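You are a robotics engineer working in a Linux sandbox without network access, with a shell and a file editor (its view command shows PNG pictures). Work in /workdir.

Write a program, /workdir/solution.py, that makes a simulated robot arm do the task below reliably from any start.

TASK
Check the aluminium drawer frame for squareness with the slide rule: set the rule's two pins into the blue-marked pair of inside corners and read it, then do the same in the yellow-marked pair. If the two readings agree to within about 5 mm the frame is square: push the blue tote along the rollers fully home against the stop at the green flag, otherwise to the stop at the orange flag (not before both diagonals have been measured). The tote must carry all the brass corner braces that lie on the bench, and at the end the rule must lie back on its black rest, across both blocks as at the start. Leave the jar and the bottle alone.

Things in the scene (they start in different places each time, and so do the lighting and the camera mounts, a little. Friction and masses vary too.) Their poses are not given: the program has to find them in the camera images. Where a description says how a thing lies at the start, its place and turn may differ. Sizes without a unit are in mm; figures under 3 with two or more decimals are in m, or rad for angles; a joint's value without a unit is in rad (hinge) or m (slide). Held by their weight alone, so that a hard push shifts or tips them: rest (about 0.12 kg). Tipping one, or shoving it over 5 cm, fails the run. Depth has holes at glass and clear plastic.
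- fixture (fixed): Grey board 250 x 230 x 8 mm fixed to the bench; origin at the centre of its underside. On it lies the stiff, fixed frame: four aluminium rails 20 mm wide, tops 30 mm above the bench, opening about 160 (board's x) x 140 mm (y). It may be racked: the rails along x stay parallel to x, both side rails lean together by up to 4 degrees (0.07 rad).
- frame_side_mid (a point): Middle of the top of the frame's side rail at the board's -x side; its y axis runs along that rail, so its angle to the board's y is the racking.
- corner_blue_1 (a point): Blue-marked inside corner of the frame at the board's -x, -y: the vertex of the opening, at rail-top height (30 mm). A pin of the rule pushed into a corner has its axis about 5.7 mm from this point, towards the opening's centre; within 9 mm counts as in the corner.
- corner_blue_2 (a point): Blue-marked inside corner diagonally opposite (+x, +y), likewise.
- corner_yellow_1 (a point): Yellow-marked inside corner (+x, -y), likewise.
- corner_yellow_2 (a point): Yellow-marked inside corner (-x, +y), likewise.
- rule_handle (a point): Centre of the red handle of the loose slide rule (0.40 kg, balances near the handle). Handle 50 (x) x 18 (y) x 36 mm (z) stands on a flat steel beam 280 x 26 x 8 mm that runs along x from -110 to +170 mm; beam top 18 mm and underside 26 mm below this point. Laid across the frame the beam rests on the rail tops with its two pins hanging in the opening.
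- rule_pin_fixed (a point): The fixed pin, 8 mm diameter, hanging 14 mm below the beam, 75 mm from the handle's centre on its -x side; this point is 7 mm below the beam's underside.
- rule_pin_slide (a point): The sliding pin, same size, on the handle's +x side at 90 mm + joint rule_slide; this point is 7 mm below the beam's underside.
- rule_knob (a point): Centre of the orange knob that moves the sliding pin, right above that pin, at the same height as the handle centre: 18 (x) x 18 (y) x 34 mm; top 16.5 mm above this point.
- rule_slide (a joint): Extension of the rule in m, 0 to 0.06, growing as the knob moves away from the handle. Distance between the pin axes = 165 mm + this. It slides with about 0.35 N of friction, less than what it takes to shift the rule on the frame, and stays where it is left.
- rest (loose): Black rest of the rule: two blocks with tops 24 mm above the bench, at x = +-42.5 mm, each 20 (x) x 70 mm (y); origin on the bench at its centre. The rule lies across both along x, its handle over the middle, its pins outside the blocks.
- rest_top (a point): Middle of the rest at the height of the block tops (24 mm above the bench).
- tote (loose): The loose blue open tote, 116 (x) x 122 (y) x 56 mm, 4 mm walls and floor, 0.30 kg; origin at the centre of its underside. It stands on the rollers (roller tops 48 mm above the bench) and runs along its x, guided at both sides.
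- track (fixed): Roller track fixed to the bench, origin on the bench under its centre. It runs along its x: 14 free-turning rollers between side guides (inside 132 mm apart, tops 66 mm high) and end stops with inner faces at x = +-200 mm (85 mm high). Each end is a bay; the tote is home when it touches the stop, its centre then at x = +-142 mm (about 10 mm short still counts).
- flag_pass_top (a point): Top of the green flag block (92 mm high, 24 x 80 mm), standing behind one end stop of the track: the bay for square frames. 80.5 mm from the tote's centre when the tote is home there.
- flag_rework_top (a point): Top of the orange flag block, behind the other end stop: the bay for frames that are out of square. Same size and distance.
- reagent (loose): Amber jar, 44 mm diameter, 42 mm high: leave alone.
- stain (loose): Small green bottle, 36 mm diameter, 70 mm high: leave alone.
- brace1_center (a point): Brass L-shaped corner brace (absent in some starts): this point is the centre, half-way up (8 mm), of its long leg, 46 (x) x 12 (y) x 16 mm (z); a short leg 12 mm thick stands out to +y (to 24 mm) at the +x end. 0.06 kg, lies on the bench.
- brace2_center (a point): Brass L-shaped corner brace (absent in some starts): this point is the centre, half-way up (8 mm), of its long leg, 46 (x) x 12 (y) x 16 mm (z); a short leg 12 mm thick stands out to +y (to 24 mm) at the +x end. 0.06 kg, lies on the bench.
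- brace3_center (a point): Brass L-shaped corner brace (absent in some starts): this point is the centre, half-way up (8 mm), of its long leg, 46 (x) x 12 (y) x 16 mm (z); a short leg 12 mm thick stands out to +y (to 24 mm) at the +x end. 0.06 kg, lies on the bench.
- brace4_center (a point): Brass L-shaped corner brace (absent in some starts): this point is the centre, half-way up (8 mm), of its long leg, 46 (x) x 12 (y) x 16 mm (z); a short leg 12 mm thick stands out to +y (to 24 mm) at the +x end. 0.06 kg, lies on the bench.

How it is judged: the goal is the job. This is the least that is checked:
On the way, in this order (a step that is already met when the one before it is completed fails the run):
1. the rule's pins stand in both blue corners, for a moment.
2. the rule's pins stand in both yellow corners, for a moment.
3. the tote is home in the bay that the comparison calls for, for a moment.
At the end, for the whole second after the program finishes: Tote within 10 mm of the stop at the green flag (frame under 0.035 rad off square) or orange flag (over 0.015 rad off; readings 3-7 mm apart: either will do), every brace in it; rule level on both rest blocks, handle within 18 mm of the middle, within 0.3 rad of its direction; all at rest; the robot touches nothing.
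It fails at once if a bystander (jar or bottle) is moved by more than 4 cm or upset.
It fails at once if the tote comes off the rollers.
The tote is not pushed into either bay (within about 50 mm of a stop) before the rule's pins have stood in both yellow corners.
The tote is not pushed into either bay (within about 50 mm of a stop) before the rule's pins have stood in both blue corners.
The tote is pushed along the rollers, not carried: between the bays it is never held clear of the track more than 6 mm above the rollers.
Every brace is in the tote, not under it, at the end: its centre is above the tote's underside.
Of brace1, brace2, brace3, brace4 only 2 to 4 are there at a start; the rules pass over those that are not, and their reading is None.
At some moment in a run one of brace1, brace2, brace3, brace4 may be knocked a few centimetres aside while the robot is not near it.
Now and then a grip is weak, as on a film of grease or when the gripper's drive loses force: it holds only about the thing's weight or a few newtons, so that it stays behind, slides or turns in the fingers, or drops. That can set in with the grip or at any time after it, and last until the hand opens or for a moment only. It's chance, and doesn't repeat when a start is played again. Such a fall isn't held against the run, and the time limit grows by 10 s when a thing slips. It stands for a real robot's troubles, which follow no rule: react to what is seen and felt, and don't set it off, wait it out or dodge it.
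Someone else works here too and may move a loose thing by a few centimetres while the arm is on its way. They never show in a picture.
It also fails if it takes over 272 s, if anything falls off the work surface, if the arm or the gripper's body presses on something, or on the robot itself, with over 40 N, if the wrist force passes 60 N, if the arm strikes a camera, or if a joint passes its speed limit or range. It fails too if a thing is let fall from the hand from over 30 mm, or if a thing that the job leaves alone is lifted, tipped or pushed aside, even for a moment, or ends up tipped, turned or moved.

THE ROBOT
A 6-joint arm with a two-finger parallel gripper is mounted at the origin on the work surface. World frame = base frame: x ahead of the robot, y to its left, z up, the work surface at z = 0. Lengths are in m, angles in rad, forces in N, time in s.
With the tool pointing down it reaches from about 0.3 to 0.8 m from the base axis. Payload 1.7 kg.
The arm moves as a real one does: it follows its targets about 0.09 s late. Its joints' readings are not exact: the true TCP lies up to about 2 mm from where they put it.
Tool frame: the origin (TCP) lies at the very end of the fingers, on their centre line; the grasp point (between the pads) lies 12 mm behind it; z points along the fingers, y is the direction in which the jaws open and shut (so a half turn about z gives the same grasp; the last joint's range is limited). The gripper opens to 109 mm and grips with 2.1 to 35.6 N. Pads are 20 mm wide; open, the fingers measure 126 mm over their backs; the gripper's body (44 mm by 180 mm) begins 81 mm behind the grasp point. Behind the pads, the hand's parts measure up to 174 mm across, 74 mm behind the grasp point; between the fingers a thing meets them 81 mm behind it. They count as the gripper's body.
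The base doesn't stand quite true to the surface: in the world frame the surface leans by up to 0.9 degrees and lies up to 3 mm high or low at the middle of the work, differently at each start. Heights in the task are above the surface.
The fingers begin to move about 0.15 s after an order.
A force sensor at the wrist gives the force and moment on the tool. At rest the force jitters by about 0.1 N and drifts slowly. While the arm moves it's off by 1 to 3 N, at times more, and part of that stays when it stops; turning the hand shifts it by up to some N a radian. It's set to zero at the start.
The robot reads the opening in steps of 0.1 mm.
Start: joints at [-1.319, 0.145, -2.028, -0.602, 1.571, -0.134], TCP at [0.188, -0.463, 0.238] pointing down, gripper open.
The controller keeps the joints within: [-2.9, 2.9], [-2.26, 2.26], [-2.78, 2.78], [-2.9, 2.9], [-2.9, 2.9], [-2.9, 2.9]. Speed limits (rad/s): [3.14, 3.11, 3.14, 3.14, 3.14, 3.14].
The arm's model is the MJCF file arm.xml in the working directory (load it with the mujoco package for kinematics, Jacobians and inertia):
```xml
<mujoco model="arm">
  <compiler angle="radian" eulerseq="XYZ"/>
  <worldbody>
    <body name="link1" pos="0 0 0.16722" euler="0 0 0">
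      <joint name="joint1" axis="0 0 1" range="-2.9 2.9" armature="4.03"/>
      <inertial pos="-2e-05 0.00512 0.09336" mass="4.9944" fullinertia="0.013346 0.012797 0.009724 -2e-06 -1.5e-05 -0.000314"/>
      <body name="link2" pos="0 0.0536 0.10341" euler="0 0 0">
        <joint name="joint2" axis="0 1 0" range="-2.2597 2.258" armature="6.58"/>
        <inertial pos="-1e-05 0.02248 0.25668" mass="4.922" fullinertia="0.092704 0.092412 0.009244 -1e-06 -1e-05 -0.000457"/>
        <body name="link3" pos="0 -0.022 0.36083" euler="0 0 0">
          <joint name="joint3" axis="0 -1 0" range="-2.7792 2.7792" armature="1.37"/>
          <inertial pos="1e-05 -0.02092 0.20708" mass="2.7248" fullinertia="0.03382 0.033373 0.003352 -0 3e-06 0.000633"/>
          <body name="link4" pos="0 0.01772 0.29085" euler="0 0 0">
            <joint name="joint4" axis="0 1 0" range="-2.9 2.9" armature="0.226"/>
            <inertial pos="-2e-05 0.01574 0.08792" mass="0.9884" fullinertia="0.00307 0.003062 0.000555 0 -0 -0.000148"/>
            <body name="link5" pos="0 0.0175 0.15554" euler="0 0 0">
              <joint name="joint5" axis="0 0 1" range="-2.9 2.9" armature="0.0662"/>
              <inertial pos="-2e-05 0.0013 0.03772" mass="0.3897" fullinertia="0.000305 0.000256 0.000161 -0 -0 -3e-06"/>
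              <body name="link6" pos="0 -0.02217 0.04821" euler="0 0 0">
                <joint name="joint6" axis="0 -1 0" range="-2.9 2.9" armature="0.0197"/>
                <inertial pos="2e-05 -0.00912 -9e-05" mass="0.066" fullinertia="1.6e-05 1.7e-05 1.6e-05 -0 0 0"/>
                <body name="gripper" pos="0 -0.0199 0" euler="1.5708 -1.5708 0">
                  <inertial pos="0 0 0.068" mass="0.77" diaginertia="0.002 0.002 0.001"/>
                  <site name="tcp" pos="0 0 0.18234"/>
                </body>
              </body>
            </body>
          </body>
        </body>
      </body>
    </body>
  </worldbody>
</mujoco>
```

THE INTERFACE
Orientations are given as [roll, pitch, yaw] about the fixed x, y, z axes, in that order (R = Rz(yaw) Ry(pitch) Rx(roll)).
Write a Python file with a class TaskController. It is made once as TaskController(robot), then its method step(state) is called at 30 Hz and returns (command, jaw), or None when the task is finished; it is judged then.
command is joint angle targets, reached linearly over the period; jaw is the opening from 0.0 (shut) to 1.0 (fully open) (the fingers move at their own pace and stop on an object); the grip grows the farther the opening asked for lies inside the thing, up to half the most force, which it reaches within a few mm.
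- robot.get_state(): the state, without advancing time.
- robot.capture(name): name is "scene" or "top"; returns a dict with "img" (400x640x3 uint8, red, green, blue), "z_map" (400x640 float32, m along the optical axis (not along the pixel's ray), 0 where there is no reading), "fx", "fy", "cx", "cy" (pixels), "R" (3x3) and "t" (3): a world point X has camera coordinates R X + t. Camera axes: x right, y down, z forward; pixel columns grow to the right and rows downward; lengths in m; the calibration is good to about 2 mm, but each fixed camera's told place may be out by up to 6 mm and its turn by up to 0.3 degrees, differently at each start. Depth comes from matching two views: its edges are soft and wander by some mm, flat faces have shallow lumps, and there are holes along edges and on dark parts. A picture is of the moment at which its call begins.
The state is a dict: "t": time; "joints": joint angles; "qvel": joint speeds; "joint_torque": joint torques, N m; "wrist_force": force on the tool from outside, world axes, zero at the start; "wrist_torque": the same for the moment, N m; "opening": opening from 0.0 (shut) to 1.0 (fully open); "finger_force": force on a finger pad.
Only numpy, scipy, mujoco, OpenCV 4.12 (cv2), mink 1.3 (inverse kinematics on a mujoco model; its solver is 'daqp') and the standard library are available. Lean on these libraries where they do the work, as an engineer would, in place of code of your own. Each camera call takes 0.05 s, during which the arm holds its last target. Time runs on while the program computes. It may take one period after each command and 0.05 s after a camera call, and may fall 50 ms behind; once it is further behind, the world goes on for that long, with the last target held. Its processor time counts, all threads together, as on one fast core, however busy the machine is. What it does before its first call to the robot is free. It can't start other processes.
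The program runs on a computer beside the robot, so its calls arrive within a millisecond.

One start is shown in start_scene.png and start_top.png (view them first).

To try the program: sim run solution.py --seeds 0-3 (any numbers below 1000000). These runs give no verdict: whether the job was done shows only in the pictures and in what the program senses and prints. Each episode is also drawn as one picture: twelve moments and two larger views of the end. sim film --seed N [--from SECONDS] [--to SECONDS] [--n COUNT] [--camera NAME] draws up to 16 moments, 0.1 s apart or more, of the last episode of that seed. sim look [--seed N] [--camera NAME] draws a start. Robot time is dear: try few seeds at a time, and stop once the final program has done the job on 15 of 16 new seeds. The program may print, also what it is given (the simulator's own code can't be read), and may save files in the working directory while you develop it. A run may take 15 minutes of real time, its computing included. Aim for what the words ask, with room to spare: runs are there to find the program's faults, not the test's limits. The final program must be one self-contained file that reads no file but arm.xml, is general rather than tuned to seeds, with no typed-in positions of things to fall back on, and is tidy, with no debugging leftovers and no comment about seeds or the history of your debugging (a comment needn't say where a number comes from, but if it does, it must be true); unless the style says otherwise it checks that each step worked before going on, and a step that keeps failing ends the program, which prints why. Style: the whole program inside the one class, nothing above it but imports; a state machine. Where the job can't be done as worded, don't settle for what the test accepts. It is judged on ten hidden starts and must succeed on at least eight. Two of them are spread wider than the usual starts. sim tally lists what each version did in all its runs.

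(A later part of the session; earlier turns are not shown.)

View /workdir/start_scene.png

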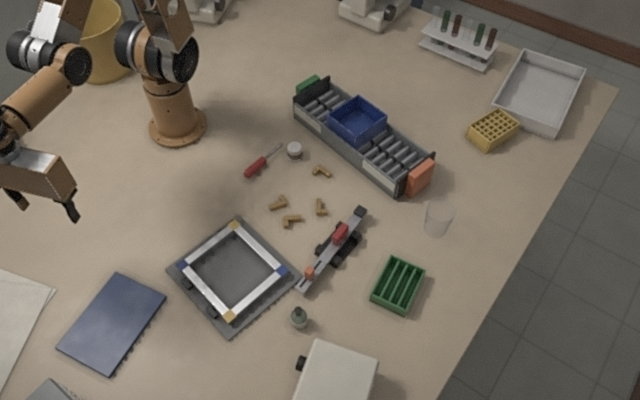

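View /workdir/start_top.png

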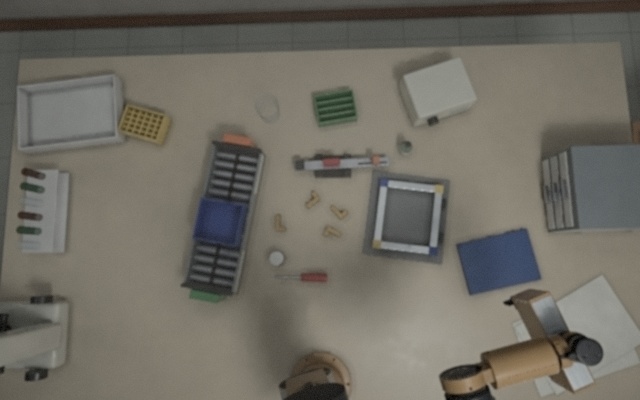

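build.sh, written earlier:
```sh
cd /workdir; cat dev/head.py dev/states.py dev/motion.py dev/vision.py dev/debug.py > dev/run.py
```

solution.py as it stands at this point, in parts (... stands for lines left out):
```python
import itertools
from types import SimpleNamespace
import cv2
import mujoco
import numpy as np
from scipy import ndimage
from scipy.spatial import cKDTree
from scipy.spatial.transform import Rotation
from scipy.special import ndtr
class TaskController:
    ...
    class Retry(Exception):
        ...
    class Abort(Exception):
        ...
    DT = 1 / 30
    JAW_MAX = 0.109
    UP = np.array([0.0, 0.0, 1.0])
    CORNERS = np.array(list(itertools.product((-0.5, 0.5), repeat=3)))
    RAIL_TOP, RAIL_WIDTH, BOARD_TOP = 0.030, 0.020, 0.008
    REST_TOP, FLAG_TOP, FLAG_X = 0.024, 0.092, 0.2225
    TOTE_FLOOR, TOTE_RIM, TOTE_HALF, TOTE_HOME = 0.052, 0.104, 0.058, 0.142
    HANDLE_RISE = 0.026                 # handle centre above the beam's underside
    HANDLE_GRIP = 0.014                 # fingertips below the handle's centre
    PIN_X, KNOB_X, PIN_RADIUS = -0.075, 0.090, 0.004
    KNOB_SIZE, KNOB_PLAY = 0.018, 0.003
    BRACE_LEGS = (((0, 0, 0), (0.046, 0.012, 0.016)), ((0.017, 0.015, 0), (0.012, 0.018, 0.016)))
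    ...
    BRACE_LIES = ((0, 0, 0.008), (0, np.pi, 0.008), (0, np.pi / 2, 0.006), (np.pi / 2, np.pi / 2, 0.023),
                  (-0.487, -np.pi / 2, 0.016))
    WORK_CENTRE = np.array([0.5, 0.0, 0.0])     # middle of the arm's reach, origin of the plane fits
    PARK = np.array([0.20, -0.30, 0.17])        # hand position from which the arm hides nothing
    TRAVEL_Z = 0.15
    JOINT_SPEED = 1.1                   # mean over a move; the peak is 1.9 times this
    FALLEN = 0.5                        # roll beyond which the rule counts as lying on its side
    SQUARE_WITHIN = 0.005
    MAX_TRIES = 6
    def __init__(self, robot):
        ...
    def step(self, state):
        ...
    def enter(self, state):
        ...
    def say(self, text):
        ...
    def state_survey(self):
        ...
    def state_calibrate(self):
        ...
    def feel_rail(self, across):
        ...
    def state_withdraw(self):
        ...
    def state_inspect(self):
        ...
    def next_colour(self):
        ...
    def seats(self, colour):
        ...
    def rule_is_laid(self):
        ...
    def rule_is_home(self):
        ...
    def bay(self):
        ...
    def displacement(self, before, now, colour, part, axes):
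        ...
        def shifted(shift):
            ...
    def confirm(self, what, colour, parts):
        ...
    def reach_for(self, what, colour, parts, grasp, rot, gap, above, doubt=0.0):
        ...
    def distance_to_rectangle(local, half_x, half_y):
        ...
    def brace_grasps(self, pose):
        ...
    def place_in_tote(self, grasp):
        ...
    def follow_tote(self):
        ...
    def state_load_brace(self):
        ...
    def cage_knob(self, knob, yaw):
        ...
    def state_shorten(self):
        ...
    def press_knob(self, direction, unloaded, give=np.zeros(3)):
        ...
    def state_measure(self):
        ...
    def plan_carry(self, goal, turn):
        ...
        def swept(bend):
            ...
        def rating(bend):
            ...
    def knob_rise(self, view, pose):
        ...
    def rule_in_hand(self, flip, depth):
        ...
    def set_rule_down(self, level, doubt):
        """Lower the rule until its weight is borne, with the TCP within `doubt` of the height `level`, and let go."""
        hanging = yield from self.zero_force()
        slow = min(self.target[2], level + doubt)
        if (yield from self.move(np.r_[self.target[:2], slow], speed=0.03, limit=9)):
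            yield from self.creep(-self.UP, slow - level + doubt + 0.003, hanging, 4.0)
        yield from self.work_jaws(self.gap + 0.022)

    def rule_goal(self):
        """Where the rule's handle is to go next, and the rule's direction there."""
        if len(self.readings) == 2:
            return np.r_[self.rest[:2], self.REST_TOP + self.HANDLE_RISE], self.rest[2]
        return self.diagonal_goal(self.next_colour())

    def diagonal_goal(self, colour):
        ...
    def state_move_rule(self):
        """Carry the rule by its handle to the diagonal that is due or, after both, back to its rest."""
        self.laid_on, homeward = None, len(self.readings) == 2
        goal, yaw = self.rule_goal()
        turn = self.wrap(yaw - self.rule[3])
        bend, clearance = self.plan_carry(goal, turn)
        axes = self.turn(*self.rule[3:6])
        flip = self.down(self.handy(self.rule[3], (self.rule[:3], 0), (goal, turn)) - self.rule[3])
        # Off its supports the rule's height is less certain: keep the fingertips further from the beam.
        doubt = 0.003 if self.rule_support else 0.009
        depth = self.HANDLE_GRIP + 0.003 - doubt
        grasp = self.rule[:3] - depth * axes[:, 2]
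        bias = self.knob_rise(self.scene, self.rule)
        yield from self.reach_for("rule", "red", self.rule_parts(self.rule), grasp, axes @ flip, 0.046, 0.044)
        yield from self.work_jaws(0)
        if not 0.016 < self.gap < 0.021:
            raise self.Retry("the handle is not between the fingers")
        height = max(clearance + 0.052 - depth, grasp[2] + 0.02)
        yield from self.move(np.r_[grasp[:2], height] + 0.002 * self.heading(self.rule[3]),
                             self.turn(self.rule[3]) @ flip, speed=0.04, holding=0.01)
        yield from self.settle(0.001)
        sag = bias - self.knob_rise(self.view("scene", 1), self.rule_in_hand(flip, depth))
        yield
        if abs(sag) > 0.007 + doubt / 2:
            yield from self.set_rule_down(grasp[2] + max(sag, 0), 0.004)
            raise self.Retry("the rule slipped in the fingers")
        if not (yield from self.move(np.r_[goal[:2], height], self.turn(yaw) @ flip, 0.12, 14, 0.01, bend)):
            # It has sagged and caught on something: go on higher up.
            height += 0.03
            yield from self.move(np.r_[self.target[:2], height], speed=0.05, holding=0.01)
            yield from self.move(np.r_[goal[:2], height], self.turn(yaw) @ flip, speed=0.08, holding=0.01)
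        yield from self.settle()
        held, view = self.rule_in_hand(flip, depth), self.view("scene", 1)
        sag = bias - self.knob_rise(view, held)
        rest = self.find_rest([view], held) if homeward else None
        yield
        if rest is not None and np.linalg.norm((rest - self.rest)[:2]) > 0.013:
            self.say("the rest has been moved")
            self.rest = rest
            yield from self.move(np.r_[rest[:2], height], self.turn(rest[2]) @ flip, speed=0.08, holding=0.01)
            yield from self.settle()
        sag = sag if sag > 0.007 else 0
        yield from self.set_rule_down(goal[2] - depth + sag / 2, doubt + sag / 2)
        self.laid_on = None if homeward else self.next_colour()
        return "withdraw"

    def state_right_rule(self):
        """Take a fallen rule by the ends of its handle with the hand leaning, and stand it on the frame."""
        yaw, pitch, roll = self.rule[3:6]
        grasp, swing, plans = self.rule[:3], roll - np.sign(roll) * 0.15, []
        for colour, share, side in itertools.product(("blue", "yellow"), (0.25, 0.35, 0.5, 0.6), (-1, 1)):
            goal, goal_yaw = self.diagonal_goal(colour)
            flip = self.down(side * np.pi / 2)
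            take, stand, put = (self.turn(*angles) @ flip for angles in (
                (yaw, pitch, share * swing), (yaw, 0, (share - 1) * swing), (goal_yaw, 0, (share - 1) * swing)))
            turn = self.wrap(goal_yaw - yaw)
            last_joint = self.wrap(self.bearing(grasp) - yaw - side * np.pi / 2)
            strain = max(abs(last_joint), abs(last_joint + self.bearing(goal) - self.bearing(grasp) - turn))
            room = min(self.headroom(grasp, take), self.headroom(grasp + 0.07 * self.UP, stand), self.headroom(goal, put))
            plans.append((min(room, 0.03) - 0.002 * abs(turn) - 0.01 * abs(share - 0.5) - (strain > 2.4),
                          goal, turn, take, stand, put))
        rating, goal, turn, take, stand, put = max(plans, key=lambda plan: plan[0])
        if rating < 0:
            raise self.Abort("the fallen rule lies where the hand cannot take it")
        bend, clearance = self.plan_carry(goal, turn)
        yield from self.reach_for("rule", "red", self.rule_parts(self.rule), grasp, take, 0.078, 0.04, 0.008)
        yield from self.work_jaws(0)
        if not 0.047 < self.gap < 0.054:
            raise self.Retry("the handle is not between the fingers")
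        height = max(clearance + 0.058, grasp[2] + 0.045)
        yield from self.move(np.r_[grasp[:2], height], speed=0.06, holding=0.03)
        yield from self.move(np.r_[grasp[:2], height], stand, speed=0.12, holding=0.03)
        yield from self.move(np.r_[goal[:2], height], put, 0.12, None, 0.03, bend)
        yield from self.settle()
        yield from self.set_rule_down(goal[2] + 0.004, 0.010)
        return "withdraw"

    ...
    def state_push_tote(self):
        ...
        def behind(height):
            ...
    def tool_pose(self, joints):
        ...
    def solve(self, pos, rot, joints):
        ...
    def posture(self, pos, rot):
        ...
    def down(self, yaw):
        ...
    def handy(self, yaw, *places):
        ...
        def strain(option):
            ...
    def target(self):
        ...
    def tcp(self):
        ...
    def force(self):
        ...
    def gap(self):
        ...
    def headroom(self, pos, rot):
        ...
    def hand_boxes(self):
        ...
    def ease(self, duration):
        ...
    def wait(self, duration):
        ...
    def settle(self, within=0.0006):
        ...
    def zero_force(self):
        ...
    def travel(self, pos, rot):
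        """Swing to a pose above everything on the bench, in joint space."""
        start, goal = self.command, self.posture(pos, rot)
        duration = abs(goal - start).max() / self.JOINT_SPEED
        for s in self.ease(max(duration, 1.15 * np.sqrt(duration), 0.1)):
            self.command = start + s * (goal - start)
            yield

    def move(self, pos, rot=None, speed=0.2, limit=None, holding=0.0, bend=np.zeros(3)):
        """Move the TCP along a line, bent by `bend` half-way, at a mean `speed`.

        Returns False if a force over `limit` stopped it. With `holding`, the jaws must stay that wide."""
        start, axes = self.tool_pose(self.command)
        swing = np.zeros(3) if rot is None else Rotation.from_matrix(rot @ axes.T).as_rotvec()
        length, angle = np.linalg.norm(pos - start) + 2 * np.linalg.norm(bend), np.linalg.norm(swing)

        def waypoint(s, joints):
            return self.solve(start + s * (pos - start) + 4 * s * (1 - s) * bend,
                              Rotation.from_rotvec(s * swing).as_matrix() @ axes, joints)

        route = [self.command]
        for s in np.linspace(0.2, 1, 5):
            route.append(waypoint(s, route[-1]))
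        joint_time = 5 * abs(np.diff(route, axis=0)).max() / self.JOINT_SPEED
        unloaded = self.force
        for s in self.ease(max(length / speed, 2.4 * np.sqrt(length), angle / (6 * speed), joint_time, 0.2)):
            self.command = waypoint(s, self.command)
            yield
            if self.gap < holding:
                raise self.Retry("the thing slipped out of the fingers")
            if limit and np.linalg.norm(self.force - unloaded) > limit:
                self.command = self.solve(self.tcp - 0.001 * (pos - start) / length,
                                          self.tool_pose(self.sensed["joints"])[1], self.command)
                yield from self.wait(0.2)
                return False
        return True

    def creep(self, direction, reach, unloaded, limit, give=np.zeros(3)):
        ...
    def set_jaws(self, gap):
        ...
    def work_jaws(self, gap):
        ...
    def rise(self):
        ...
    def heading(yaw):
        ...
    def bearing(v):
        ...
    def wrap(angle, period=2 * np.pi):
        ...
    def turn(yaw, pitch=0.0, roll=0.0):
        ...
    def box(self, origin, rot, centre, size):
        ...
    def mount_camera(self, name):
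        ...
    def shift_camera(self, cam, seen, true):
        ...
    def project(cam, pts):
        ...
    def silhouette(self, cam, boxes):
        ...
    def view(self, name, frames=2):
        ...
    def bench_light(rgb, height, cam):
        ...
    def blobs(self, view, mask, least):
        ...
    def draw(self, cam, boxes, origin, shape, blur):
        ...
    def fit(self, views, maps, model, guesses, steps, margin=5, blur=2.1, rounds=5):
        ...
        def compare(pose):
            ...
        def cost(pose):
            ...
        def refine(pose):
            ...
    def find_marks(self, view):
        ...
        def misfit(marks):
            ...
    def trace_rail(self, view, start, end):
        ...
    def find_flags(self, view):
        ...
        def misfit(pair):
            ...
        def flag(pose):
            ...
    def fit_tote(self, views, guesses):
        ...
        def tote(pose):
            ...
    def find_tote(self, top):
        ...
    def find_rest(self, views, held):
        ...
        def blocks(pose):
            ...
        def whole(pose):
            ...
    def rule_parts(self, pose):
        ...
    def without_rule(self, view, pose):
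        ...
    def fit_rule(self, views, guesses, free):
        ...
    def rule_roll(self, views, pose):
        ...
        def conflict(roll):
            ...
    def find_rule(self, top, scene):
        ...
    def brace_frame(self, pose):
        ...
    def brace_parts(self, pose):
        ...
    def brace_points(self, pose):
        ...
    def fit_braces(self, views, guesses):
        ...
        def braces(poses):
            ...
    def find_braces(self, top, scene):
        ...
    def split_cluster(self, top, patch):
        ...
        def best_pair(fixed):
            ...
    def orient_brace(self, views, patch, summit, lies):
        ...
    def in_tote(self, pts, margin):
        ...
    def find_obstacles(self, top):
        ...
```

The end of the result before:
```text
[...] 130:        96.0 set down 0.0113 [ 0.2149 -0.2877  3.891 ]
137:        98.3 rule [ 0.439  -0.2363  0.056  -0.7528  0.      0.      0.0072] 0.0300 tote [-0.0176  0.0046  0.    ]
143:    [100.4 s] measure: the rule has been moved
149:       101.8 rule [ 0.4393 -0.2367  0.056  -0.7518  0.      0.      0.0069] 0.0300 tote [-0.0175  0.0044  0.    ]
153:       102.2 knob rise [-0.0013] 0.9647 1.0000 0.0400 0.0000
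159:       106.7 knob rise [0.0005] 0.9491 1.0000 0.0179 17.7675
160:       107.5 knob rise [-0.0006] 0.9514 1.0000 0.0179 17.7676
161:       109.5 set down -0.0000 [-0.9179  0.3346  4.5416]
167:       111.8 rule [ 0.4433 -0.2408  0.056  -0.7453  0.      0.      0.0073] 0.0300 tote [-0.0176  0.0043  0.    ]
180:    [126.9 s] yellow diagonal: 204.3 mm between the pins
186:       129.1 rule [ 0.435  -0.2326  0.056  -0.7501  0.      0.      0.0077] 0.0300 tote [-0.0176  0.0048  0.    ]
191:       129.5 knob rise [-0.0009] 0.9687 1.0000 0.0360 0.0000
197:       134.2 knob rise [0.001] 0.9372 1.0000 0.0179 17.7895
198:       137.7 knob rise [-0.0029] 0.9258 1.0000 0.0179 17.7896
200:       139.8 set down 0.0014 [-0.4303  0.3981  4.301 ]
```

```bash
cd /workdir && sed -n 172,204p dev/states.py; cat dev/ed.py dev/build.sh dev/x3.py
```

```text

        The last `doubt` of the way is felt out slowly."""
        self.set_jaws(gap)
        yield from self.travel(grasp + max(self.TRAVEL_Z - grasp[2], above) * self.UP, rot)
        yield from self.confirm(what, colour, parts)
        if not (yield from self.move(grasp + above * self.UP, limit=15)):
            raise self.Retry(f"something is in the way of the {what}")
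        yield from self.confirm(what, colour, parts)
        if not (yield from self.move(grasp + doubt * self.UP, speed=0.04, limit=8)):
            raise self.Retry(f"the fingers ran into something at the {what}")
        if doubt:
            yield from self.settle()
            if (yield from self.creep(-self.UP, doubt, (yield from self.zero_force()), 2.5)) is not None:
                yield from self.move(self.target + 0.002 * self.UP)
        yield from self.settle()

    # ------------------------------------------------------------------ states: the braces

    @staticmethod
    def distance_to_rectangle(local, half_x, half_y):
        outside = abs(local[:, :2]) - (half_x, half_y)
        return np.hypot(*np.maximum(outside, 0).T) + np.minimum(outside.max(axis=1), 0)

    def brace_grasps(self, pose):
        """The ways to grip a brace, rated by the room for fingers and hand, then by how squarely they hold it."""
        shape = self.brace_points(pose)
        centre = shape.mean(axis=0)
        pts = self.obstacles[np.linalg.norm(self.obstacles[:, :2] - centre[:2], axis=1) < 0.14]
        pts = pts[(pts[:, 2] > pose[2] + 0.006) & ((pts[:, 2] > shape[:, 2].max() + 0.006)
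                                                   | (cKDTree(shape[:, :2]).query(pts[:, :2])[0] > 0.008))]
        pts = np.vstack([pts] + [self.brace_points(other) for other in self.braces if other is not pose])
        height = pts[:, 2] - pose[2]
        close = np.linalg.norm(pts[:, :2] - centre[:2], axis=1) < 0.08
import re
def sub(f,a,b):
    p=f'/workdir/dev/{f}.py'; t=open(p).read(); assert t.count(a)==1,(t.count(a),a); open(p,'w').write(t.replace(a,b))
def meth(f,name,new):
    p=f'/workdir/dev/{f}.py'; t=open(p).read()
    m=re.search(r'(    @\w+\n)?    def '+name+r'\(.*?(?=\n\n    (def |@|# ---)|\Z)',t,re.S); assert m,name
    end=m.end(); new=new.strip('\n')
    if not new: t=t[:m.start()]+t[end+2:]
    else: t=t[:m.start()]+new+('\n' if end==len(t) else '')+t[end:]
    open(p,'w').write(t)
cd /workdir; cat dev/head.py dev/states.py dev/motion.py dev/vision.py dev/debug.py > dev/run.py
cat dev/head.py dev/states.py dev/motion.py dev/vision.py | grep -v -e 'self\.note(' -e 'self\.dump(' > solution.py; python -m py_compile solution.py

    def find_braces(self,*a): return []
    toppled=0
    def plan_carry_(self): pass
    _mr=state_move_rule
    def state_move_rule(self):
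        if self.toppled:
            r=yield from self._mr(); return r
        self.toppled=1
        k={616:0,613:0,601:1,549:2,571:3}.get(int(self.marks[0,0]*1e3),0)
        yaw=self.rule[3]; g=self.rule[:3]-.014*self.UP
        yield from self.reach_for("rule","red",self.rule_parts(self.rule),g,self.down(yaw),.046,.044)
        yield from self.work_jaws(0)
        yield from self.move(g+.05*self.UP)
        c=self.marks.mean(0)
        if k==0: p,y,r=np.r_[.55,.02,.036],-1.9,.55
        if k==1: p,y,r=np.r_[c[0]+.01,c[1]+.02,.068],-1.8,-.6
        if k==2: p,y,r=np.r_[.60,-.02,.05],-2.2,-.55
        if k==3: p,y,r=np.r_[.56,-.01,.045],-2.9,.55
        yield from self.move(np.r_[p[:2],.09],self.turn(y,0,r)@self.down(0))
        yield from self.move(p,speed=.03,limit=5)
        yield from self.work_jaws(.109)
        yield from self.wait(.5)
        return 'withdraw'
    _insp=state_inspect
    def state_inspect(self):
        try: r=yield from self._insp()
        finally:
            if self.toppled: self.dump('top',top=self.top,scene=self.scene,marks=self.marks,rest=self.rest,bias=self.height_bias)
        return 'done' if r=='measure' or self.sensed['t']>75 else r
```

```bash
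cd /workdir && cp -r dev /tmp/dev_ctx1 && python - <<'E'
import sys; sys.path.insert(0,'dev'); from ed import *
sub('motion','limit=None, holding=0.0, bend=np.zeros(3)):','limit=None, holding=0.0, bend=np.zeros(3), weight=None):')
sub('motion','''        Returns False if a force over `limit` stopped it. With `holding`, the jaws must stay that wide."""''',
'''        Returns False if a force over `limit` stopped it, or the sudden loss of a `weight` from the hand.
        With `holding`, the jaws must stay that wide."""''')
sub('motion','''        unloaded = self.force
        for s in self.ease(max(length''','''        unloaded = self.force
        lifts = [unloaded[2]]
        for s in self.ease(max(length''')
sub('motion','''            if limit and np.linalg.norm(self.force - unloaded) > limit:
''','''            lifts = lifts[-7:] + [self.force[2]]
            if (limit and np.linalg.norm(self.force - unloaded) > limit) or (weight and lifts[-1] - min(lifts) > weight):
''')
sub('states','''    def rule_goal(self):''','''    def regrip_rule(self):
        """Stand a rule that has slid down on whatever is below it, upright between the fingers, and take it afresh."""
        for gap in (0.022, 0):
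            contact = yield from self.creep(-self.UP, self.target[2] - 0.018, (yield from self.zero_force()), 4.5)
            self.note("regrip", contact, self.gap)
            if contact is None:
                raise self.Retry("the rule was not felt below the fingers")
            if not gap:
                yield from self.move(self.target + 0.003 * self.UP)
            yield from self.work_jaws(gap)

    def rule_goal(self):''')
sub('states','height = max(clearance + 0.052 - depth','height = max(clearance + 0.048 - depth')
sub('states','''        if not (yield from self.move(np.r_[goal[:2], height], self.turn(yaw) @ flip, 0.12, 14, 0.01, bend)):
            # It has sagged and caught on something: go on higher up.
            height += 0.03
            yield from self.move(np.r_[self.target[:2], height], speed=0.05, holding=0.01)
            yield from self.move(np.r_[goal[:2], height], self.turn(yaw) @ flip, speed=0.08, holding=0.01)
''','''        for limit, weight in ((14, 2.3), (14, 2.3), (None, None)):
            left = min(np.linalg.norm((goal - self.target)[:2]) / (np.linalg.norm((goal - grasp)[:2]) + 0.001), 1)
            if (yield from self.move(np.r_[goal[:2], height], self.turn(yaw) @ flip, 0.10, limit, 0.01, left ** 2 * bend, weight)):
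                break
            # It has slipped or caught on something: see how it hangs, then go on higher up.
            yield from self.settle()
            sag = bias - self.knob_rise(self.view("scene", 1), self.rule_in_hand(flip, depth))
            yield
            if sag > 0.007:
                self.say("the rule slid down in the fingers")
                yield from self.regrip_rule()
                depth, doubt = self.HANDLE_GRIP, 0.009
            height += 0.015
            yield from self.move(np.r_[self.target[:2], height], speed=0.04, holding=0.01)
''')
sub('states','''        yield from self.reach_for("rule", "red", self.rule_parts(self.rule), grasp, take, 0.078, 0.04, 0.008)
''','''        # Reach as far towards the beam as the leaning fingertips can, and as far down as they will go.
        upright = self.turn(yaw, pitch, roll)[:, 2]
        depth = 0.012 - 0.010 * np.linalg.norm(np.cross(upright, take[:, 2]))
        grasp = grasp - depth * upright - 0.005 * self.UP
        yield from self.reach_for("rule", "red", self.rule_parts(self.rule), grasp, take, 0.078, 0.045, 0.013)
''')
sub('states','''        height = max(clearance + 0.058, grasp[2] + 0.045)''','''        height = max(clearance + 0.054, grasp[2] + 0.045)''')
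sub('states','''self.set_rule_down(goal[2] + 0.004, 0.010)''','''self.set_rule_down(goal[2] + 0.003 - depth, 0.010)''')
E
cat > dev/x5.py <<'E'

    def find_braces(self,*a): return []
    def state_measure(self):
        yield
        self.readings[self.laid_on]=.2; self.laid_on=None; self.tries={}
        return 'inspect'
    def state_push_tote(self):
        yield
        self.readings={}; self.tries={}
        return 'inspect'
    _move=move; weak=None; ncarry=0; fresh=True; rng=None
    _mr=state_move_rule
    def state_move_rule(self):
        self.fresh=self.ncarry==0 or not self.fresh and self.laid_ok
        self.laid_ok=False
        return (yield from self._mr())
    laid_ok=False
    def move(self,pos,rot=None,speed=.2,limit=None,holding=0.,bend=np.zeros(3),weight=None):
        g=self._move(pos,rot,speed,limit,holding,bend,weight); n=0; when=None; F=[]
        if self.rng is None: self.rng=np.random.default_rng(int(abs(self.marks[0,0])*1e4)); self.seen=set()
        key=(id(self.readings),len(self.readings))
        if weight and key not in self.seen:
            self.seen.add(key); self.keep=getattr(self,'keep',[])+[self.readings]
            when=int(self.rng.integers(15,65)); mode=self.rng.choice(['loose','weak','moment'])
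            if len(self.readings)==1: when=int(when*.6)
        while True:
            try: next(g)
            except StopIteration as e:
                if weight:
                    F=np.array(F); j=[F[i]-F[max(i-7,0):i+1].min() for i in range(len(F))]
                    self.note('CARRY',e.value,n,'when',when,'jolt before',max(j[:when] or [0]),'after',np.round(F[when:when+25]-F[when-1],1) if when and when<len(F) else '',self.tcp)
                return e.value
            n+=1; F.append(self.force[2])
            if n==when:
                self.note('DROP',mode,self.tcp); self.weak=[(self.gap+{'loose':.001,'weak':-.0001,'moment':.0005}[mode])/self.JAW_MAX, 3 if mode=='moment' else 1e9]
            yield
    _step2=step
    def step(self,st):
        if st['t']>165 and self.state=='inspect' and self.action is not None: return None
        r=self._step2(st)
        if r and self.weak:
            self.weak[1]-=1
            if self.jaw*self.JAW_MAX>.02 or self.weak[1]<0: self.weak=None
            else: return r[0],self.weak[0]
        return r
E
sh dev/build.sh; cat dev/run.py dev/x5.py > dev/exp.py; timeout 1200 sim run dev/exp.py --seeds 7,9,21,36 > dev/o5.txt 2>&1; grep -E "seed|peaks|DROP|CARRY|s\]|regrip|knob rise|set down|rule \[|right|PEAK|FAST|Error|line " dev/o5.txt | cut -c1-260
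```

```text
seed 7: ran (93.21 s, 2.52 s of it while the program computed)
  peaks (forces smoothed over 0.04 s; joint_speed as a share of its limit): {'wrist_N': 12.7, 'joint_speed': 0.64}; upsets: ['brace2 knocked at 30.2 s']
        18.3 rule [ 0.671  -0.0614  0.05   -1.5916  0.      0.      0.021 ] 0.0240 tote [0.0111 0.004  0.    ]
        26.5 rule [ 0.6712 -0.0614  0.05   -1.5963  0.      0.      0.0058] 0.0240 tote [0.011  0.0039 0.    ]
        26.9 knob rise [-0.0018] 0.9565 1.0000 0.0360 0.0000
        32.3 knob rise [-0.0012] 0.9819 1.0000 0.0180 17.5470
        33.6 DROP moment [ 0.5987 -0.1351  0.0642]
        34.0 CARRY False 48 when 39 jolt before 2.1253 after [ 0.6  1.1  1.3  2.4  2.8 -0.5  1.1  1.4  1.4] [ 0.5826 -0.1546  0.0683]
        34.3 knob rise [0.0024] 0.9818 1.0000 0.0180 17.5944
        36.3 CARRY True 45 when None jolt before 1.9839 after  [ 0.4757 -0.2569  0.0789]
        36.3 knob rise [-0.0222] 0.9093 0.9951 0.0179 17.8001
        40.4 set down 0.0005 [-0.7837  0.1655  4.7379]
        43.0 rule [ 0.4767 -0.2564  0.056  -2.549   0.      0.      0.0064] 0.0300 tote [0.0109 0.0039 0.    ]
        43.4 rule [ 0.4767 -0.2565  0.056  -2.5475  0.      0.      0.0064] 0.0300 tote [0.011  0.0039 0.    ]
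        43.9 knob rise [0.0005] 0.9806 1.0000 0.0399 0.0000
        49.6 knob rise [0.0038] 0.9480 0.9991 0.0179 17.7926
        50.2 DROP moment [ 0.4747 -0.2576  0.0638]
        52.6 CARRY True 86 when 15 jolt before 0.5471 after [ 0.1  0.3  0.2  0.  -0.1  0.4  0.7  0.2  0.8  0.4  1.   0.3  0.4  0.1 -0.  -0.4 -0.7 -0.1  0.4  0.2 -0.1 -0.3 -1.  -1.1 -1. ] [ 0.452  -0.2557  0.0631]
        52.7 knob rise [-0.0006] 0.9825 1.0000 0.0179 17.7923
        54.5 set down -0.0001 [-0.8762  0.3181  4.035 ]
        56.8 rule [ 0.4513 -0.2552  0.056  -0.8408  0.      0.      0.0086] 0.0300 tote [0.011  0.0038 0.    ]
        57.2 rule [ 0.4513 -0.2551  0.056  -0.8414  0.      0.      0.0085] 0.0300 tote [0.0111 0.0038 0.    ]
        57.6 knob rise [0.0004] 0.9877 1.0000 0.0399 0.0000
        62.6 knob rise [0.0006] 0.9875 1.0000 0.0179 17.7924
        64.3 DROP weak [ 0.515  -0.1703  0.064 ]
        64.8 CARRY False 61 when 47 jolt before 1.5545 after [-1.3 -0.7 -0.4 -1.8 -1.8 -0.5 -0.1  0.4  0.7  0.7  2.2  1.6 -0.2 -0.7] [ 0.5475 -0.1352  0.0601]
        65.1 knob rise [-0.0001] 0.9781 1.0000 0.0180 8.6742
        67.2 CARRY True 48 when None jolt before 2.2274 after  [ 0.6714 -0.062   0.079 ]
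        67.2 knob rise [-0.0009] 0.9712 1.0000 0.0180 8.6785
        69.8 set down 0.0004 [-0.7159  0.3204  4.1391]
        72.7 rule [ 0.6726 -0.0644  0.05   -1.5288  0.      0.      0.0064] 0.0240 tote [0.0111 0.0037 0.    ]
        73.3 rule [ 0.6731 -0.0644  0.05   -1.5434  0.      0.      0.0058] 0.0240 tote [0.0111 0.0038 0.    ]
        73.7 knob rise [-0.0023] 0.9766 1.0000 0.0400 0.0000
        79.0 knob rise [-0.0007] 0.9842 1.0000 0.0180 17.6180
        80.1 DROP loose [ 0.628  -0.1099  0.064 ]
        80.5 CARRY False 43 when 32 jolt before 1.6054 after [-0.1 -0.1  0.8 -0.3  1.8  3.9  2.   2.3  2.4  3.5  3.9] [ 0.6067 -0.1356  0.0698]
        80.9 knob rise [0.0205] 0.5052 1.0000 0.0190 0.0000
        82.4 CARRY False 31 when None jolt before 2.5091 after  [ 0.5602 -0.1783  0.0826]
        82.7 knob rise [0.04] 0.0705 1.0000 0.0190 0.0000
        84.4 knob rise [0.0366] 0.0741 1.0000 0.0190 0.0000
        88.6 set down -0.0058 [ 0.0361 -0.4708  0.0546]
        91.2 rule [ 0.6551 -0.153   0.0154 -1.7603  0.0305 -1.5708  0.0059] None tote [0.011  0.0039 0.    ]
        91.6 -> right_rule
        91.6 right -0.0295 0.9220 [-0.4634  0.1162 -0.8785] [ 0.5931  0.5334 -0.603 ]
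    [ 91.6 s] giving up: the fallen rule lies where the hand cannot take it
seed 9: ran (184.92 s, 4.34 s of it while the program computed)
  peaks (forces smoothed over 0.04 s; joint_speed as a share of its limit): {'wrist_N': 21.05, 'joint_speed': 0.64}; upsets: ['brace1 was moved 22 mm at 20.6 s', 'brace4 knocked at 39.2 s']
        15.8 PEAK calibrate 23.8844 5.2333
        18.3 rule [ 0.6257  0.0084  0.05   -1.7498  0.      0.      0.0411] 0.0240 tote [ 0.0135 -0.0019  0.    ]
        25.9 rule [ 0.626   0.0088  0.05   -1.7519  0.      0.      0.0081] 0.0240 tote [ 0.0134 -0.0019  0.    ]
        26.3 knob rise [-0.0027] 0.8968 1.0000 0.0360 0.0000
        31.3 knob rise [-0.0028] 0.9405 1.0000 0.0179 17.7584
        32.2 DROP weak [ 0.6165 -0.0222  0.0637]
        33.5 CARRY False 65 when 27 jolt before 0.6658 after [-0.3 -0.  -0.2 -0.8 -0.1  0.1  0.2  0.5 -0.2  0.  -0.2 -0.1 -0.6 -0.6 -0.6 -0.9 -0.7 -0.9 -0.7 -0.3 -0.9 -0.5  0.9 -0.3 -0.3] [ 0.5625 -0.1944  0.064 ]
        33.7 knob rise [-0.0011] 0.9718 1.0000 0.0180 9.2494
        35.4 CARRY True 37 when None jolt before 1.9136 after  [ 0.5278 -0.3071  0.0789]
        35.4 knob rise [-0.0021] 0.9478 1.0000 0.0180 9.2337
        37.7 set down 0.0003 [-0.174   0.6313  4.1966]
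        40.4 rule [ 0.5285 -0.3059  0.056  -2.2908  0.      0.      0.0091] 0.0300 tote [ 0.0135 -0.0019  0.    ]
        40.8 rule [ 0.5285 -0.3058  0.056  -2.2963  0.      0.      0.0088] 0.0300 tote [ 0.0135 -0.0019  0.    ]
        41.2 knob rise [-0.0008] 0.9772 1.0000 0.0400 0.0000
        46.1 knob rise [-0.0235] 0.9651 1.0000 0.0179 17.7994
        48.1 set down -0.0062 [-1.2208  0.9011  1.5942]
    [ 48.7 s] move_rule: the rule slipped in the fingers
        51.2 rule [ 0.528  -0.3069  0.056  -2.2991  0.      0.      0.0082] 0.0300 tote [ 0.0134 -0.0019  0.    ]
        51.6 knob rise [-0.0002] 0.9743 1.0000 0.0399 0.0000
        56.7 knob rise [-0.0002] 0.9542 1.0000 0.0179 17.7895
        57.4 DROP loose [ 0.5258 -0.3085  0.0643]
        57.8 CARRY False 29 when 19 jolt before 0.6581 after [0.3 0.4 0.3 0.1 2.9 3.  3.5 3.7 4.4 4. ] [ 0.5269 -0.3104  0.0658]
        58.5 knob rise [-0.0132] 0.9371 1.0000 0.0189 0.0527
    [ 58.6 s] the rule slid down in the fingers
        63.7 regrip [ 0.527  -0.3092  0.0455] 0.0189
        64.9 regrip [ 0.5267 -0.309   0.0448] 0.0220
        68.8 CARRY True 78 when None jolt before 1.7720 after  [ 0.505  -0.308   0.0788]
        68.8 knob rise [0.0105] 0.9583 1.0000 0.0181 17.6312
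        73.2 set down -0.0033 [-0.8787  0.5072  4.2472]
        75.6 rule [ 0.5044 -0.3076  0.056  -0.6071  0.      0.      0.0082] 0.0300 tote [ 0.0135 -0.0019  0.    ]
        76.0 rule [ 0.5045 -0.3076  0.056  -0.6071  0.      0.      0.0082] 0.0300 tote [ 0.0134 -0.0019  0.    ]
        76.3 knob rise [-0.0032] 0.9792 1.0000 0.0399 0.0000
        81.0 knob rise [-0.0036] 0.9689 1.0000 0.0180 17.7049
        82.7 DROP loose [ 0.5572 -0.1683  0.0616]
        83.1 CARRY False 61 when 51 jolt before 1.8022 after [-0.3  0.7  0.1  0.3  3.3  5.4  5.3  4.1  4.6  4.2] [ 0.571  -0.1385  0.0653]
        83.9 knob rise [0.0114] 0.8527 1.0000 0.0190 0.4812
        85.9 CARRY True 47 when None jolt before 1.3255 after  [0.6254 0.0031 0.0799]
        86.3 knob rise [0.0261] 0.0317 1.0000 0.0190 0.0000
        90.2 set down -0.0057 [ 0.16    0.1959 -0.3533]
        93.3 rule [ 0.5548 -0.1323  0.0464 -1.1662 -0.1623  0.6981  0.0054] None tote [ 0.0135 -0.0019  0.    ]
        93.7 -> right_rule
        93.7 right 0.0289 0.5728 [ 0.31   -0.0364 -0.95  ] [-0.1514 -0.2244 -0.9627]
       109.0 set down -0.0016 [-0.6323  0.4876  4.3451]
       111.7 rule [ 0.5055 -0.3044  0.056  -0.6098  0.      0.      0.0057] 0.0300 tote [ 0.0135 -0.0019  0.    ]
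       112.1 knob rise [-0.004] 0.9777 1.0000 0.0721 0.0000
       116.8 knob rise [-0.0043] 0.9632 1.0000 0.0180 17.7277
       119.2 CARRY False 69 when None jolt before 2.6461 after  [ 0.588  -0.0889  0.0632]
       119.5 knob rise [-0.0059] 0.9250 1.0000 0.0180 17.7272
       121.0 CARRY True 31 when None jolt before 1.6686 after  [0.6255 0.0021 0.0811]
       121.4 knob rise [-0.0079] 0.8885 1.0000 0.0180 17.7282
       124.3 set down -0.0005 [-0.9889 -0.3454  4.9436]
       127.4 rule [ 0.6262  0.0017  0.05   -1.6622  0.      0.      0.0054] 0.0240 tote [ 0.0135 -0.0016  0.    ]
       128.0 rule [ 0.6261  0.0016  0.05   -1.667   0.      0.      0.0052] 0.0240 tote [ 0.0135 -0.0016  0.    ]
       128.3 knob rise [-0.0024] 0.8789 1.0000 0.0400 0.0000
       133.0 knob rise [-0.0059] 0.9183 1.0000 0.0179 17.7973
       134.6 DROP weak [ 0.5859 -0.1256  0.0641]
       136.3 CARRY True 97 when 47 jolt before 1.6775 after [ 0.2  0.6  0.   0.3  0.1 -0.3 -1.3 -0.6 -1.8 -0.5  0.3 -0.1  0.4 -0.2 -0.1 -0.2 -0.1 -0.8  0.8 -0.1 -0.3 -0.3 -0.4 -0.2 -0.5] [ 0.5278 -0.3071  0.064 ]
       136.4 knob rise [-0.0016] 0.9508 1.0000 0.0180 8.6653
       138.2 set down 0.0003 [-0.8018  0.401   4.3322]
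       140.9 rule [ 0.5287 -0.3063  0.056  -2.3048  0.      0.      0.0054] 0.0300 tote [ 0.0135 -0.0019  0.    ]
       141.3 rule [ 0.5282 -0.3059  0.056  -2.2819  0.      0.      0.0059] 0.0300 tote [ 0.0134 -0.0019  0.    ]
       142.0 knob rise [0.001] 0.9705 1.0000 0.0400 0.0000
       146.9 knob rise [0.0019] 0.9640 1.0000 0.0180 17.6592
       148.2 DROP loose [ 0.52   -0.3075  0.0615]
       148.5 CARRY False 47 when 37 jolt before 1.0536 after [-0.1  0.8  0.2  1.2  4.6  5.4  5.1  4.5  4.8  4.1] [ 0.5191 -0.3093  0.0636]
       149.2 knob rise [-0.0122] 0.9642 1.0000 0.0190 0.1219
    [149.3 s] the rule slid down in the fingers
       152.2 regrip [ 0.5191 -0.3078  0.0518] 0.0190
       153.3 regrip [ 0.519  -0.3077  0.0512] 0.0220
       156.1 CARRY True 50 when None jolt before 1.3741 after  [ 0.5058 -0.3069  0.0784]
       156.3 knob rise [0.0008] 0.9803 1.0000 0.0180 17.6062
       160.8 set down -0.0035 [-0.8595  0.3827  4.3426]
       163.2 rule [ 0.5046 -0.3079  0.056  -0.6007  0.      0.      0.0058] 0.0300 tote [ 0.0135 -0.0019  0.    ]
       163.6 rule [ 0.5046 -0.3078  0.056  -0.6013  0.      0.      0.0058] 0.0300 tote [ 0.0135 -0.0019  0.    ]
       163.8 knob rise [-0.004] 0.9765 1.0000 0.0399 0.0000
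       168.4 knob rise [-0.0044] 0.9613 1.0000 0.0180 17.7368
       170.3 DROP loose [ 0.5669 -0.1457  0.0639]
       170.5 CARRY False 61 when 55 jolt before 2.2155 after [ 0.3 -0.2  0.4 -0.9  2.2  2.9] [ 0.5707 -0.1385  0.0648]
       171.1 knob rise [-0.0256] 0.7560 1.0000 0.0190 1.0002
    [171.2 s] the rule slid down in the fingers
       179.7 regrip [ 0.5695 -0.141   0.0323] 0.0190
       180.9 regrip [ 0.5702 -0.1414  0.0318] 0.0220
    [181.6 s] move_rule: the thing slipped out of the fingers
seed 21: ran (170.84 s, 4.51 s of it while the program computed)
  peaks (forces smoothed over 0.04 s; joint_speed as a share of its limit): {'wrist_N': 28.39, 'joint_speed': 0.64}; upsets: ['brace3 knocked at 40.5 s']
        15.0 PEAK calibrate 31.4906 5.2667
        17.4 rule [ 0.6295 -0.0546  0.05   -1.4264  0.      0.      0.0102] 0.0240 tote [ 0.0338 -0.0023  0.    ]
        17.7 knob rise [0.0014] 0.9861 1.0000 0.0321 0.0000
        22.8 knob rise [0.0023] 0.9870 1.0000 0.0180 17.7334
        23.3 DROP weak [ 0.6259 -0.0586  0.063 ]
        25.1 CARRY False 68 when 16 jolt before 0.5656 after [ 0.   0.3  0.7  0.8  1.1  1.5  1.2  0.5  0.3  0.7  0.3  0.6 -0.3  0.   0.4 -0.   0.3  0.2  0.9  0.9  1.3 -0.1  0.6  0.8  1.6] [ 0.5001 -0.191   0.0645]
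        25.8 knob rise [0.0003] 0.9843 1.0000 0.0180 4.2584
        26.9 CARRY True 18 when None jolt before 1.8752 after  [ 0.473  -0.2377  0.0785]
        27.6 knob rise [-0.0005] 0.9713 0.9982 0.0180 4.2604
        29.7 set down 0.0008 [-0.0326  0.2989  4.0359]
        32.3 rule [ 0.4741 -0.2379  0.056  -2.5804  0.      0.      0.0102] 0.0300 tote [ 0.0338 -0.0024  0.    ]
        32.7 rule [ 0.4744 -0.238   0.056  -2.5817  0.      0.      0.0105] 0.0300 tote [ 0.0338 -0.0023  0.    ]
        33.1 knob rise [0.0007] 0.9801 1.0000 0.0400 0.0000
        38.4 knob rise [0.0005] 0.9725 0.9979 0.0179 17.7981
        39.3 DROP weak [ 0.4713 -0.2392  0.0642]
        41.4 CARRY True 86 when 25 jolt before 0.6348 after [-0.7 -1.  -1.5 -0.7 -0.4 -0.6 -0.8 -0.2 -0.3  0.3  1.  -0.5 -0.2  0.8 -0.1 -0.1 -0.1 -0.4  0.2 -0.1  0.2 -0.1 -0.3 -0.1 -0.1] [ 0.4502 -0.2339  0.0633]
        41.4 knob rise [0.0014] 0.9770 1.0000 0.0180 8.6672
        43.2 set down 0.0000 [-0.8156  0.5316  4.5768]
        45.5 rule [ 0.45   -0.2334  0.056  -0.878   0.      0.      0.0114] 0.0300 tote [ 0.0338 -0.0023  0.    ]
        46.0 rule [ 0.4504 -0.2339  0.056  -0.8783  0.      0.      0.0106] 0.0300 tote [ 0.0338 -0.0023  0.    ]
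        46.3 knob rise [0.0008] 0.9903 1.0000 0.0400 0.0000
        51.1 knob rise [0.0011] 0.9839 1.0000 0.0179 17.7640
        52.3 DROP loose [ 0.4606 -0.1885  0.0624]
        52.7 CARRY False 45 when 35 jolt before 1.3028 after [-0.3 -0.4 -0.8 -1.   2.8  3.1  6.1  4.7  3.2  2.7] [ 0.4673 -0.1698  0.0628]
        53.0 knob rise [-0.0127] 0.8560 1.0000 0.0189 0.3508
    [ 53.0 s] the rule slid down in the fingers
        59.7 regrip [ 0.4664 -0.1718  0.0374] 0.0189
        60.8 regrip [ 0.4665 -0.1718  0.0372] 0.0220
        65.0 CARRY True 81 when None jolt before 1.7507 after  [ 0.6323 -0.0521  0.0791]
        65.0 knob rise [0.008] 0.9794 1.0000 0.0180 17.7159
        69.8 set down -0.0032 [-0.6184  0.3548  4.8408]
        72.7 rule [ 0.6334 -0.0516  0.05   -1.512   0.      0.      0.0094] 0.0240 tote [ 0.0338 -0.0023  0.    ]
        73.3 rule [ 0.6338 -0.0516  0.05   -1.5177  0.      0.      0.0094] 0.0240 tote [ 0.0338 -0.0023  0.    ]
        73.6 knob rise [-0.0003] 0.9826 1.0000 0.0400 0.0000
        78.5 knob rise [0.0024] 0.9716 1.0000 0.0179 17.7993
        79.1 DROP weak [ 0.6277 -0.0606  0.0631]
        79.9 CARRY False 38 when 16 jolt before 0.9205 after [ 0.1 -0.4  0.   0.2 -0.1  1.2  1.8  1.5  0.3  0.6  0.8  0.3  0.4  0.8 -1.  -0.1  1.7  2.8 -0.7  0.1  1.   1.1] [ 0.5838 -0.1145  0.0679]
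        80.2 knob rise [0.0021] 0.9823 1.0000 0.0180 8.6669
        82.4 CARRY True 51 when None jolt before 2.2024 after  [ 0.4728 -0.2383  0.079 ]
        82.5 knob rise [-0.0002] 0.9751 0.9963 0.0180 8.6677
        84.7 set down 0.0006 [-0.9594  0.0413  4.8257]
        87.3 rule [ 0.4746 -0.2384  0.056  -2.5933  0.      0.      0.01  ] 0.0300 tote [ 0.0338 -0.0023  0.    ]
        87.7 rule [ 0.4746 -0.2386  0.056  -2.5932  0.      0.      0.0101] 0.0300 tote [ 0.0338 -0.0024  0.    ]
        88.0 knob rise [0.0003] 0.9844 1.0000 0.0400 0.0000
        93.3 knob rise [0.0007] 0.9624 0.9972 0.0180 17.7481
        94.4 DROP moment [ 0.4689 -0.2385  0.0623]
        94.8 CARRY False 41 when 30 jolt before 0.9713 after [-0.7 -0.5 -0.2 -0.9  0.1  2.   3.3  3.6 -0.3 -0.   0.7] [ 0.4668 -0.2383  0.0613]
        95.1 knob rise [0.001] 0.9747 1.0000 0.0180 17.6834
        97.7 CARRY True 63 when None jolt before 1.2884 after  [ 0.4508 -0.2329  0.0782]
        97.9 knob rise [-0.0024] 0.9642 1.0000 0.0180 17.6823
        99.3 set down 0.0052 [ 0.1961 -0.4909  3.3259]
       101.6 rule [ 0.4498 -0.2333  0.056  -0.8818  0.      0.      0.0106] 0.0300 tote [ 0.0338 -0.0023  0.    ]
       102.0 rule [ 0.4498 -0.2332  0.056  -0.8819  0.      0.      0.0105] 0.0300 tote [ 0.0338 -0.0023  0.    ]
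       102.3 knob rise [-0.0006] 0.9881 1.0000 0.0400 0.0000
       107.0 knob rise [0.0009] 0.9838 1.0000 0.0179 17.7762
       108.6 DROP weak [ 0.4729 -0.1513  0.0627]
       110.7 CARRY True 108 when 45 jolt before 1.5844 after [ 0.3  0.2 -0.1 -0.6  0.3  0.   0.4  0.3  0.1  0.4  0.4  1.1  0.5 -0.4  0.1  0.5 -0.3  0.   0.6  0.2 -0.5 -0.2  0.1  0.1 -0.3] [ 0.6323 -0.0521  0.0641]
       110.7 knob rise [-0.0002] 0.9633 1.0000 0.0180 8.9055
       113.1 set down -0.0008 [-0.47   -0.0625  4.2237]
       116.0 rule [ 0.634  -0.0544  0.05   -1.5051  0.      0.      0.0097] 0.0240 tote [ 0.0338 -0.0023  0.    ]
       116.5 rule [ 0.6338 -0.0542  0.05   -1.5042  0.      0.      0.0098] 0.0240 tote [ 0.0338 -0.0024  0.    ]
       116.9 knob rise [0.0003] 0.9847 1.0000 0.0400 0.0000
       121.8 knob rise [0.0015] 0.9881 1.0000 0.0180 17.7230
       123.9 DROP loose [ 0.5251 -0.1809  0.0642]
       124.3 CARRY False 70 when 60 jolt before 1.9916 after [-0.3 -0.3 -0.1 -0.5  3.   3.7  0.4  2.5  4.   4. ] [ 0.5084 -0.2015  0.0667]
       124.8 knob rise [-0.0113] 0.3613 1.0000 0.0190 0.3326
    [124.9 s] the rule slid down in the fingers
       132.0 regrip [ 0.5092 -0.1993  0.0375] 0.0190
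       133.3 regrip [ 0.5092 -0.1993  0.0372] 0.0220
       135.4 CARRY True 18 when None jolt before 1.3791 after  [ 0.4727 -0.2388  0.0791]
       135.9 knob rise [0.0115] 0.4809 0.9993 0.0179 17.7999
       139.2 set down 0.0015 [-0.8138  0.6761  5.4281]
       141.8 rule [ 0.466  -0.243   0.056  -2.5793  0.      0.      0.0108] 0.0300 tote [ 0.0338 -0.0023  0.    ]
       142.2 rule [ 0.4659 -0.2433  0.056  -2.5795  0.      0.      0.0108] 0.0300 tote [ 0.0338 -0.0023  0.    ]
       142.6 knob rise [0.0008] 0.9800 1.0000 0.0399 0.0000
       147.8 knob rise [0.0011] 0.9761 0.9960 0.0179 17.7942
       148.7 DROP weak [ 0.4638 -0.2441  0.0644]
       150.8 CARRY True 86 when 25 jolt before 0.5666 after [-0.2 -0.6 -0.4 -0.5 -0.5  0.1  0.2  0.6  0.6 -0.1  0.5  0.  -0.   0.1  0.5 -0.  -0.1 -0.4  0.   0.2 -0.2 -0.6 -1.  -0.3 -0. ] [ 0.45   -0.2344  0.0634]
       150.9 knob rise [0.0006] 0.9810 1.0000 0.0180 8.6690
       152.8 set down -0.0000 [-0.715   0.5507  4.7276]
       155.1 rule [ 0.4504 -0.2331  0.056  -0.879   0.      0.      0.0113] 0.0300 tote [ 0.0338 -0.0024  0.    ]
       155.5 rule [ 0.4503 -0.233   0.056  -0.8804  0.      0.      0.0114] 0.0300 tote [ 0.0338 -0.0023  0.    ]
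       155.9 knob rise [-0.] 0.9900 1.0000 0.0400 0.0000
       160.7 knob rise [0.0001] 0.9853 1.0000 0.0180 17.7523
       161.7 DROP weak [ 0.4551 -0.208   0.0617]
       164.3 CARRY True 107 when 28 jolt before 0.9322 after [-0.6  0.2 -0.2 -0.7 -0.5 -0.4 -0.2  1.1  0.5  1.4  0.5 -0.8 -0.7 -0.1 -0.3  0.3 -0.5  0.2  0.4  0.3 -0.5 -0.1 -0.5 -0.3 -0. ] [ 0.6322 -0.0521  0.0641]
       164.4 knob rise [-0.0021] 0.9495 1.0000 0.0180 4.2607
       166.7 set down -0.0007 [-0.6214  0.8893  4.5493]
seed 36: ran (153.37 s, 4.19 s of it while the program computed)
  peaks (forces smoothed over 0.04 s; joint_speed as a share of its limit): {'wrist_N': 26.49, 'joint_speed': 0.65}; upsets: ['brace2 knocked at 62.7 s']
        15.9 PEAK calibrate 31.2562 5.7333
        18.2 rule [ 0.6728 -0.0453  0.05   -1.6082  0.      0.      0.0462] 0.0240 tote [-0.0182  0.0015  0.    ]
        26.3 rule [ 0.6726 -0.0454  0.05   -1.6074  0.      0.      0.0072] 0.0240 tote [-0.0182  0.0016  0.    ]
        26.6 knob rise [-0.0029] 0.9516 1.0000 0.0360 0.0000
        31.9 knob rise [-0.002] 0.9545 1.0000 0.0180 17.7421
        33.8 DROP loose [ 0.5496 -0.1299  0.0645]
        34.1 CARRY False 64 when 54 jolt before 1.7559 after [-1.  -0.6 -0.5 -0.4  3.4  4.1 -1.7  4.1  3.6  1.8] [ 0.532 -0.151  0.068]
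        34.6 knob rise [-0.0085] 0.7783 1.0000 0.0190 0.2759
        36.2 CARRY True 37 when None jolt before 2.0548 after  [ 0.4666 -0.2425  0.079 ]
        36.3 knob rise [0.0366] 0.0414 1.0000 0.0190 0.2375
        39.9 set down -0.0056 [-1.4481 -1.2905  3.0588]
        43.0 rule [ 0.5309 -0.1163  0.0448 -2.719  -0.0908  0.      0.0553] None tote [-0.0181  0.0015  0.    ]
        50.6 rule [ 0.5298 -0.0593  0.0168 -2.8176  0.009   1.3963  0.0316] None tote [-0.0182  0.0015  0.    ]
        51.1 -> right_rule
        51.1 right 0.0293 0.3626 [ 0.1927 -0.5509 -0.812 ] [-0.3699  0.4514 -0.8121]
        64.4 set down 0.0115 [-0.3611  0.2432 15.0688]
        67.0 rule [ 0.4441 -0.1977  0.0419 -2.438   0.0015  1.5708  0.0309] None tote [-0.0182  0.0015  0.    ]
        67.3 -> right_rule
        67.3 right 0.0285 -0.0171 [ 0.3096 -0.3629 -0.8789] [-0.5057  0.617  -0.603 ]
    [ 75.5 s] right_rule: the thing slipped out of the fingers
        77.5 rule [ 0.4239 -0.1728  0.0424 -2.43   -0.0195  1.3963  0.0304] None tote [-0.0181  0.0015  0.    ]
        77.8 -> right_rule
        77.8 right 0.0299 -0.0250 [ 0.3691 -0.4523 -0.8119] [-0.3699  0.4514 -0.8121]
        96.6 set down 0.0111 [-0.7522  1.018  10.2477]
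        99.2 rule [ 0.463  -0.2221  0.045  -2.4905  0.0307  1.3963  0.0317] None tote [-0.0182  0.0015  0.    ]
        99.6 -> right_rule
        99.6 right 0.0284 0.0355 [ 0.2782 -0.3192 -0.9059] [-0.4591  0.5602 -0.6894]
       113.8 set down 0.0120 [-0.603   0.5869 10.8057]
       116.5 rule [ 0.4494 -0.2088  0.0438 -2.4049 -0.028   1.3963  0.0307] None tote [-0.0182  0.0015  0.    ]
       116.9 -> right_rule
       116.9 right 0.0299 -0.0501 [ 0.3752 -0.4475 -0.8117] [-0.3699  0.4514 -0.8121]
       131.4 set down 0.0119 [-0.8095 -0.1296  9.8715]
       134.0 rule [ 0.4522 -0.2088  0.044  -2.495  -0.0109  1.3963  0.0309] None tote [-0.0181  0.0015  0.    ]
       134.4 -> right_rule
       134.4 right 0.0299 0.0399 [ 0.3445 -0.4711 -0.812 ] [-0.3699  0.4514 -0.8121]
       149.1 set down 0.0118 [-1.1044  1.548  11.02  ]
       151.7 rule [ 0.4513 -0.2091  0.0431 -2.4672 -0.0121  1.3963  0.0303] None tote [-0.0182  0.0015  0.    ]
       152.1 -> right_rule
    [152.1 s] giving up: right_rule has not brought the job on after 6 tries
seed 7 drawn, picture: /workdir/pics/film_84_7.png
seed 9 drawn, picture: /workdir/pics/film_84_9.png
seed 21 drawn, picture: /workdir/pics/film_84_21.png
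seed 36 drawn, picture: /workdir/pics/film_84_36.png
```

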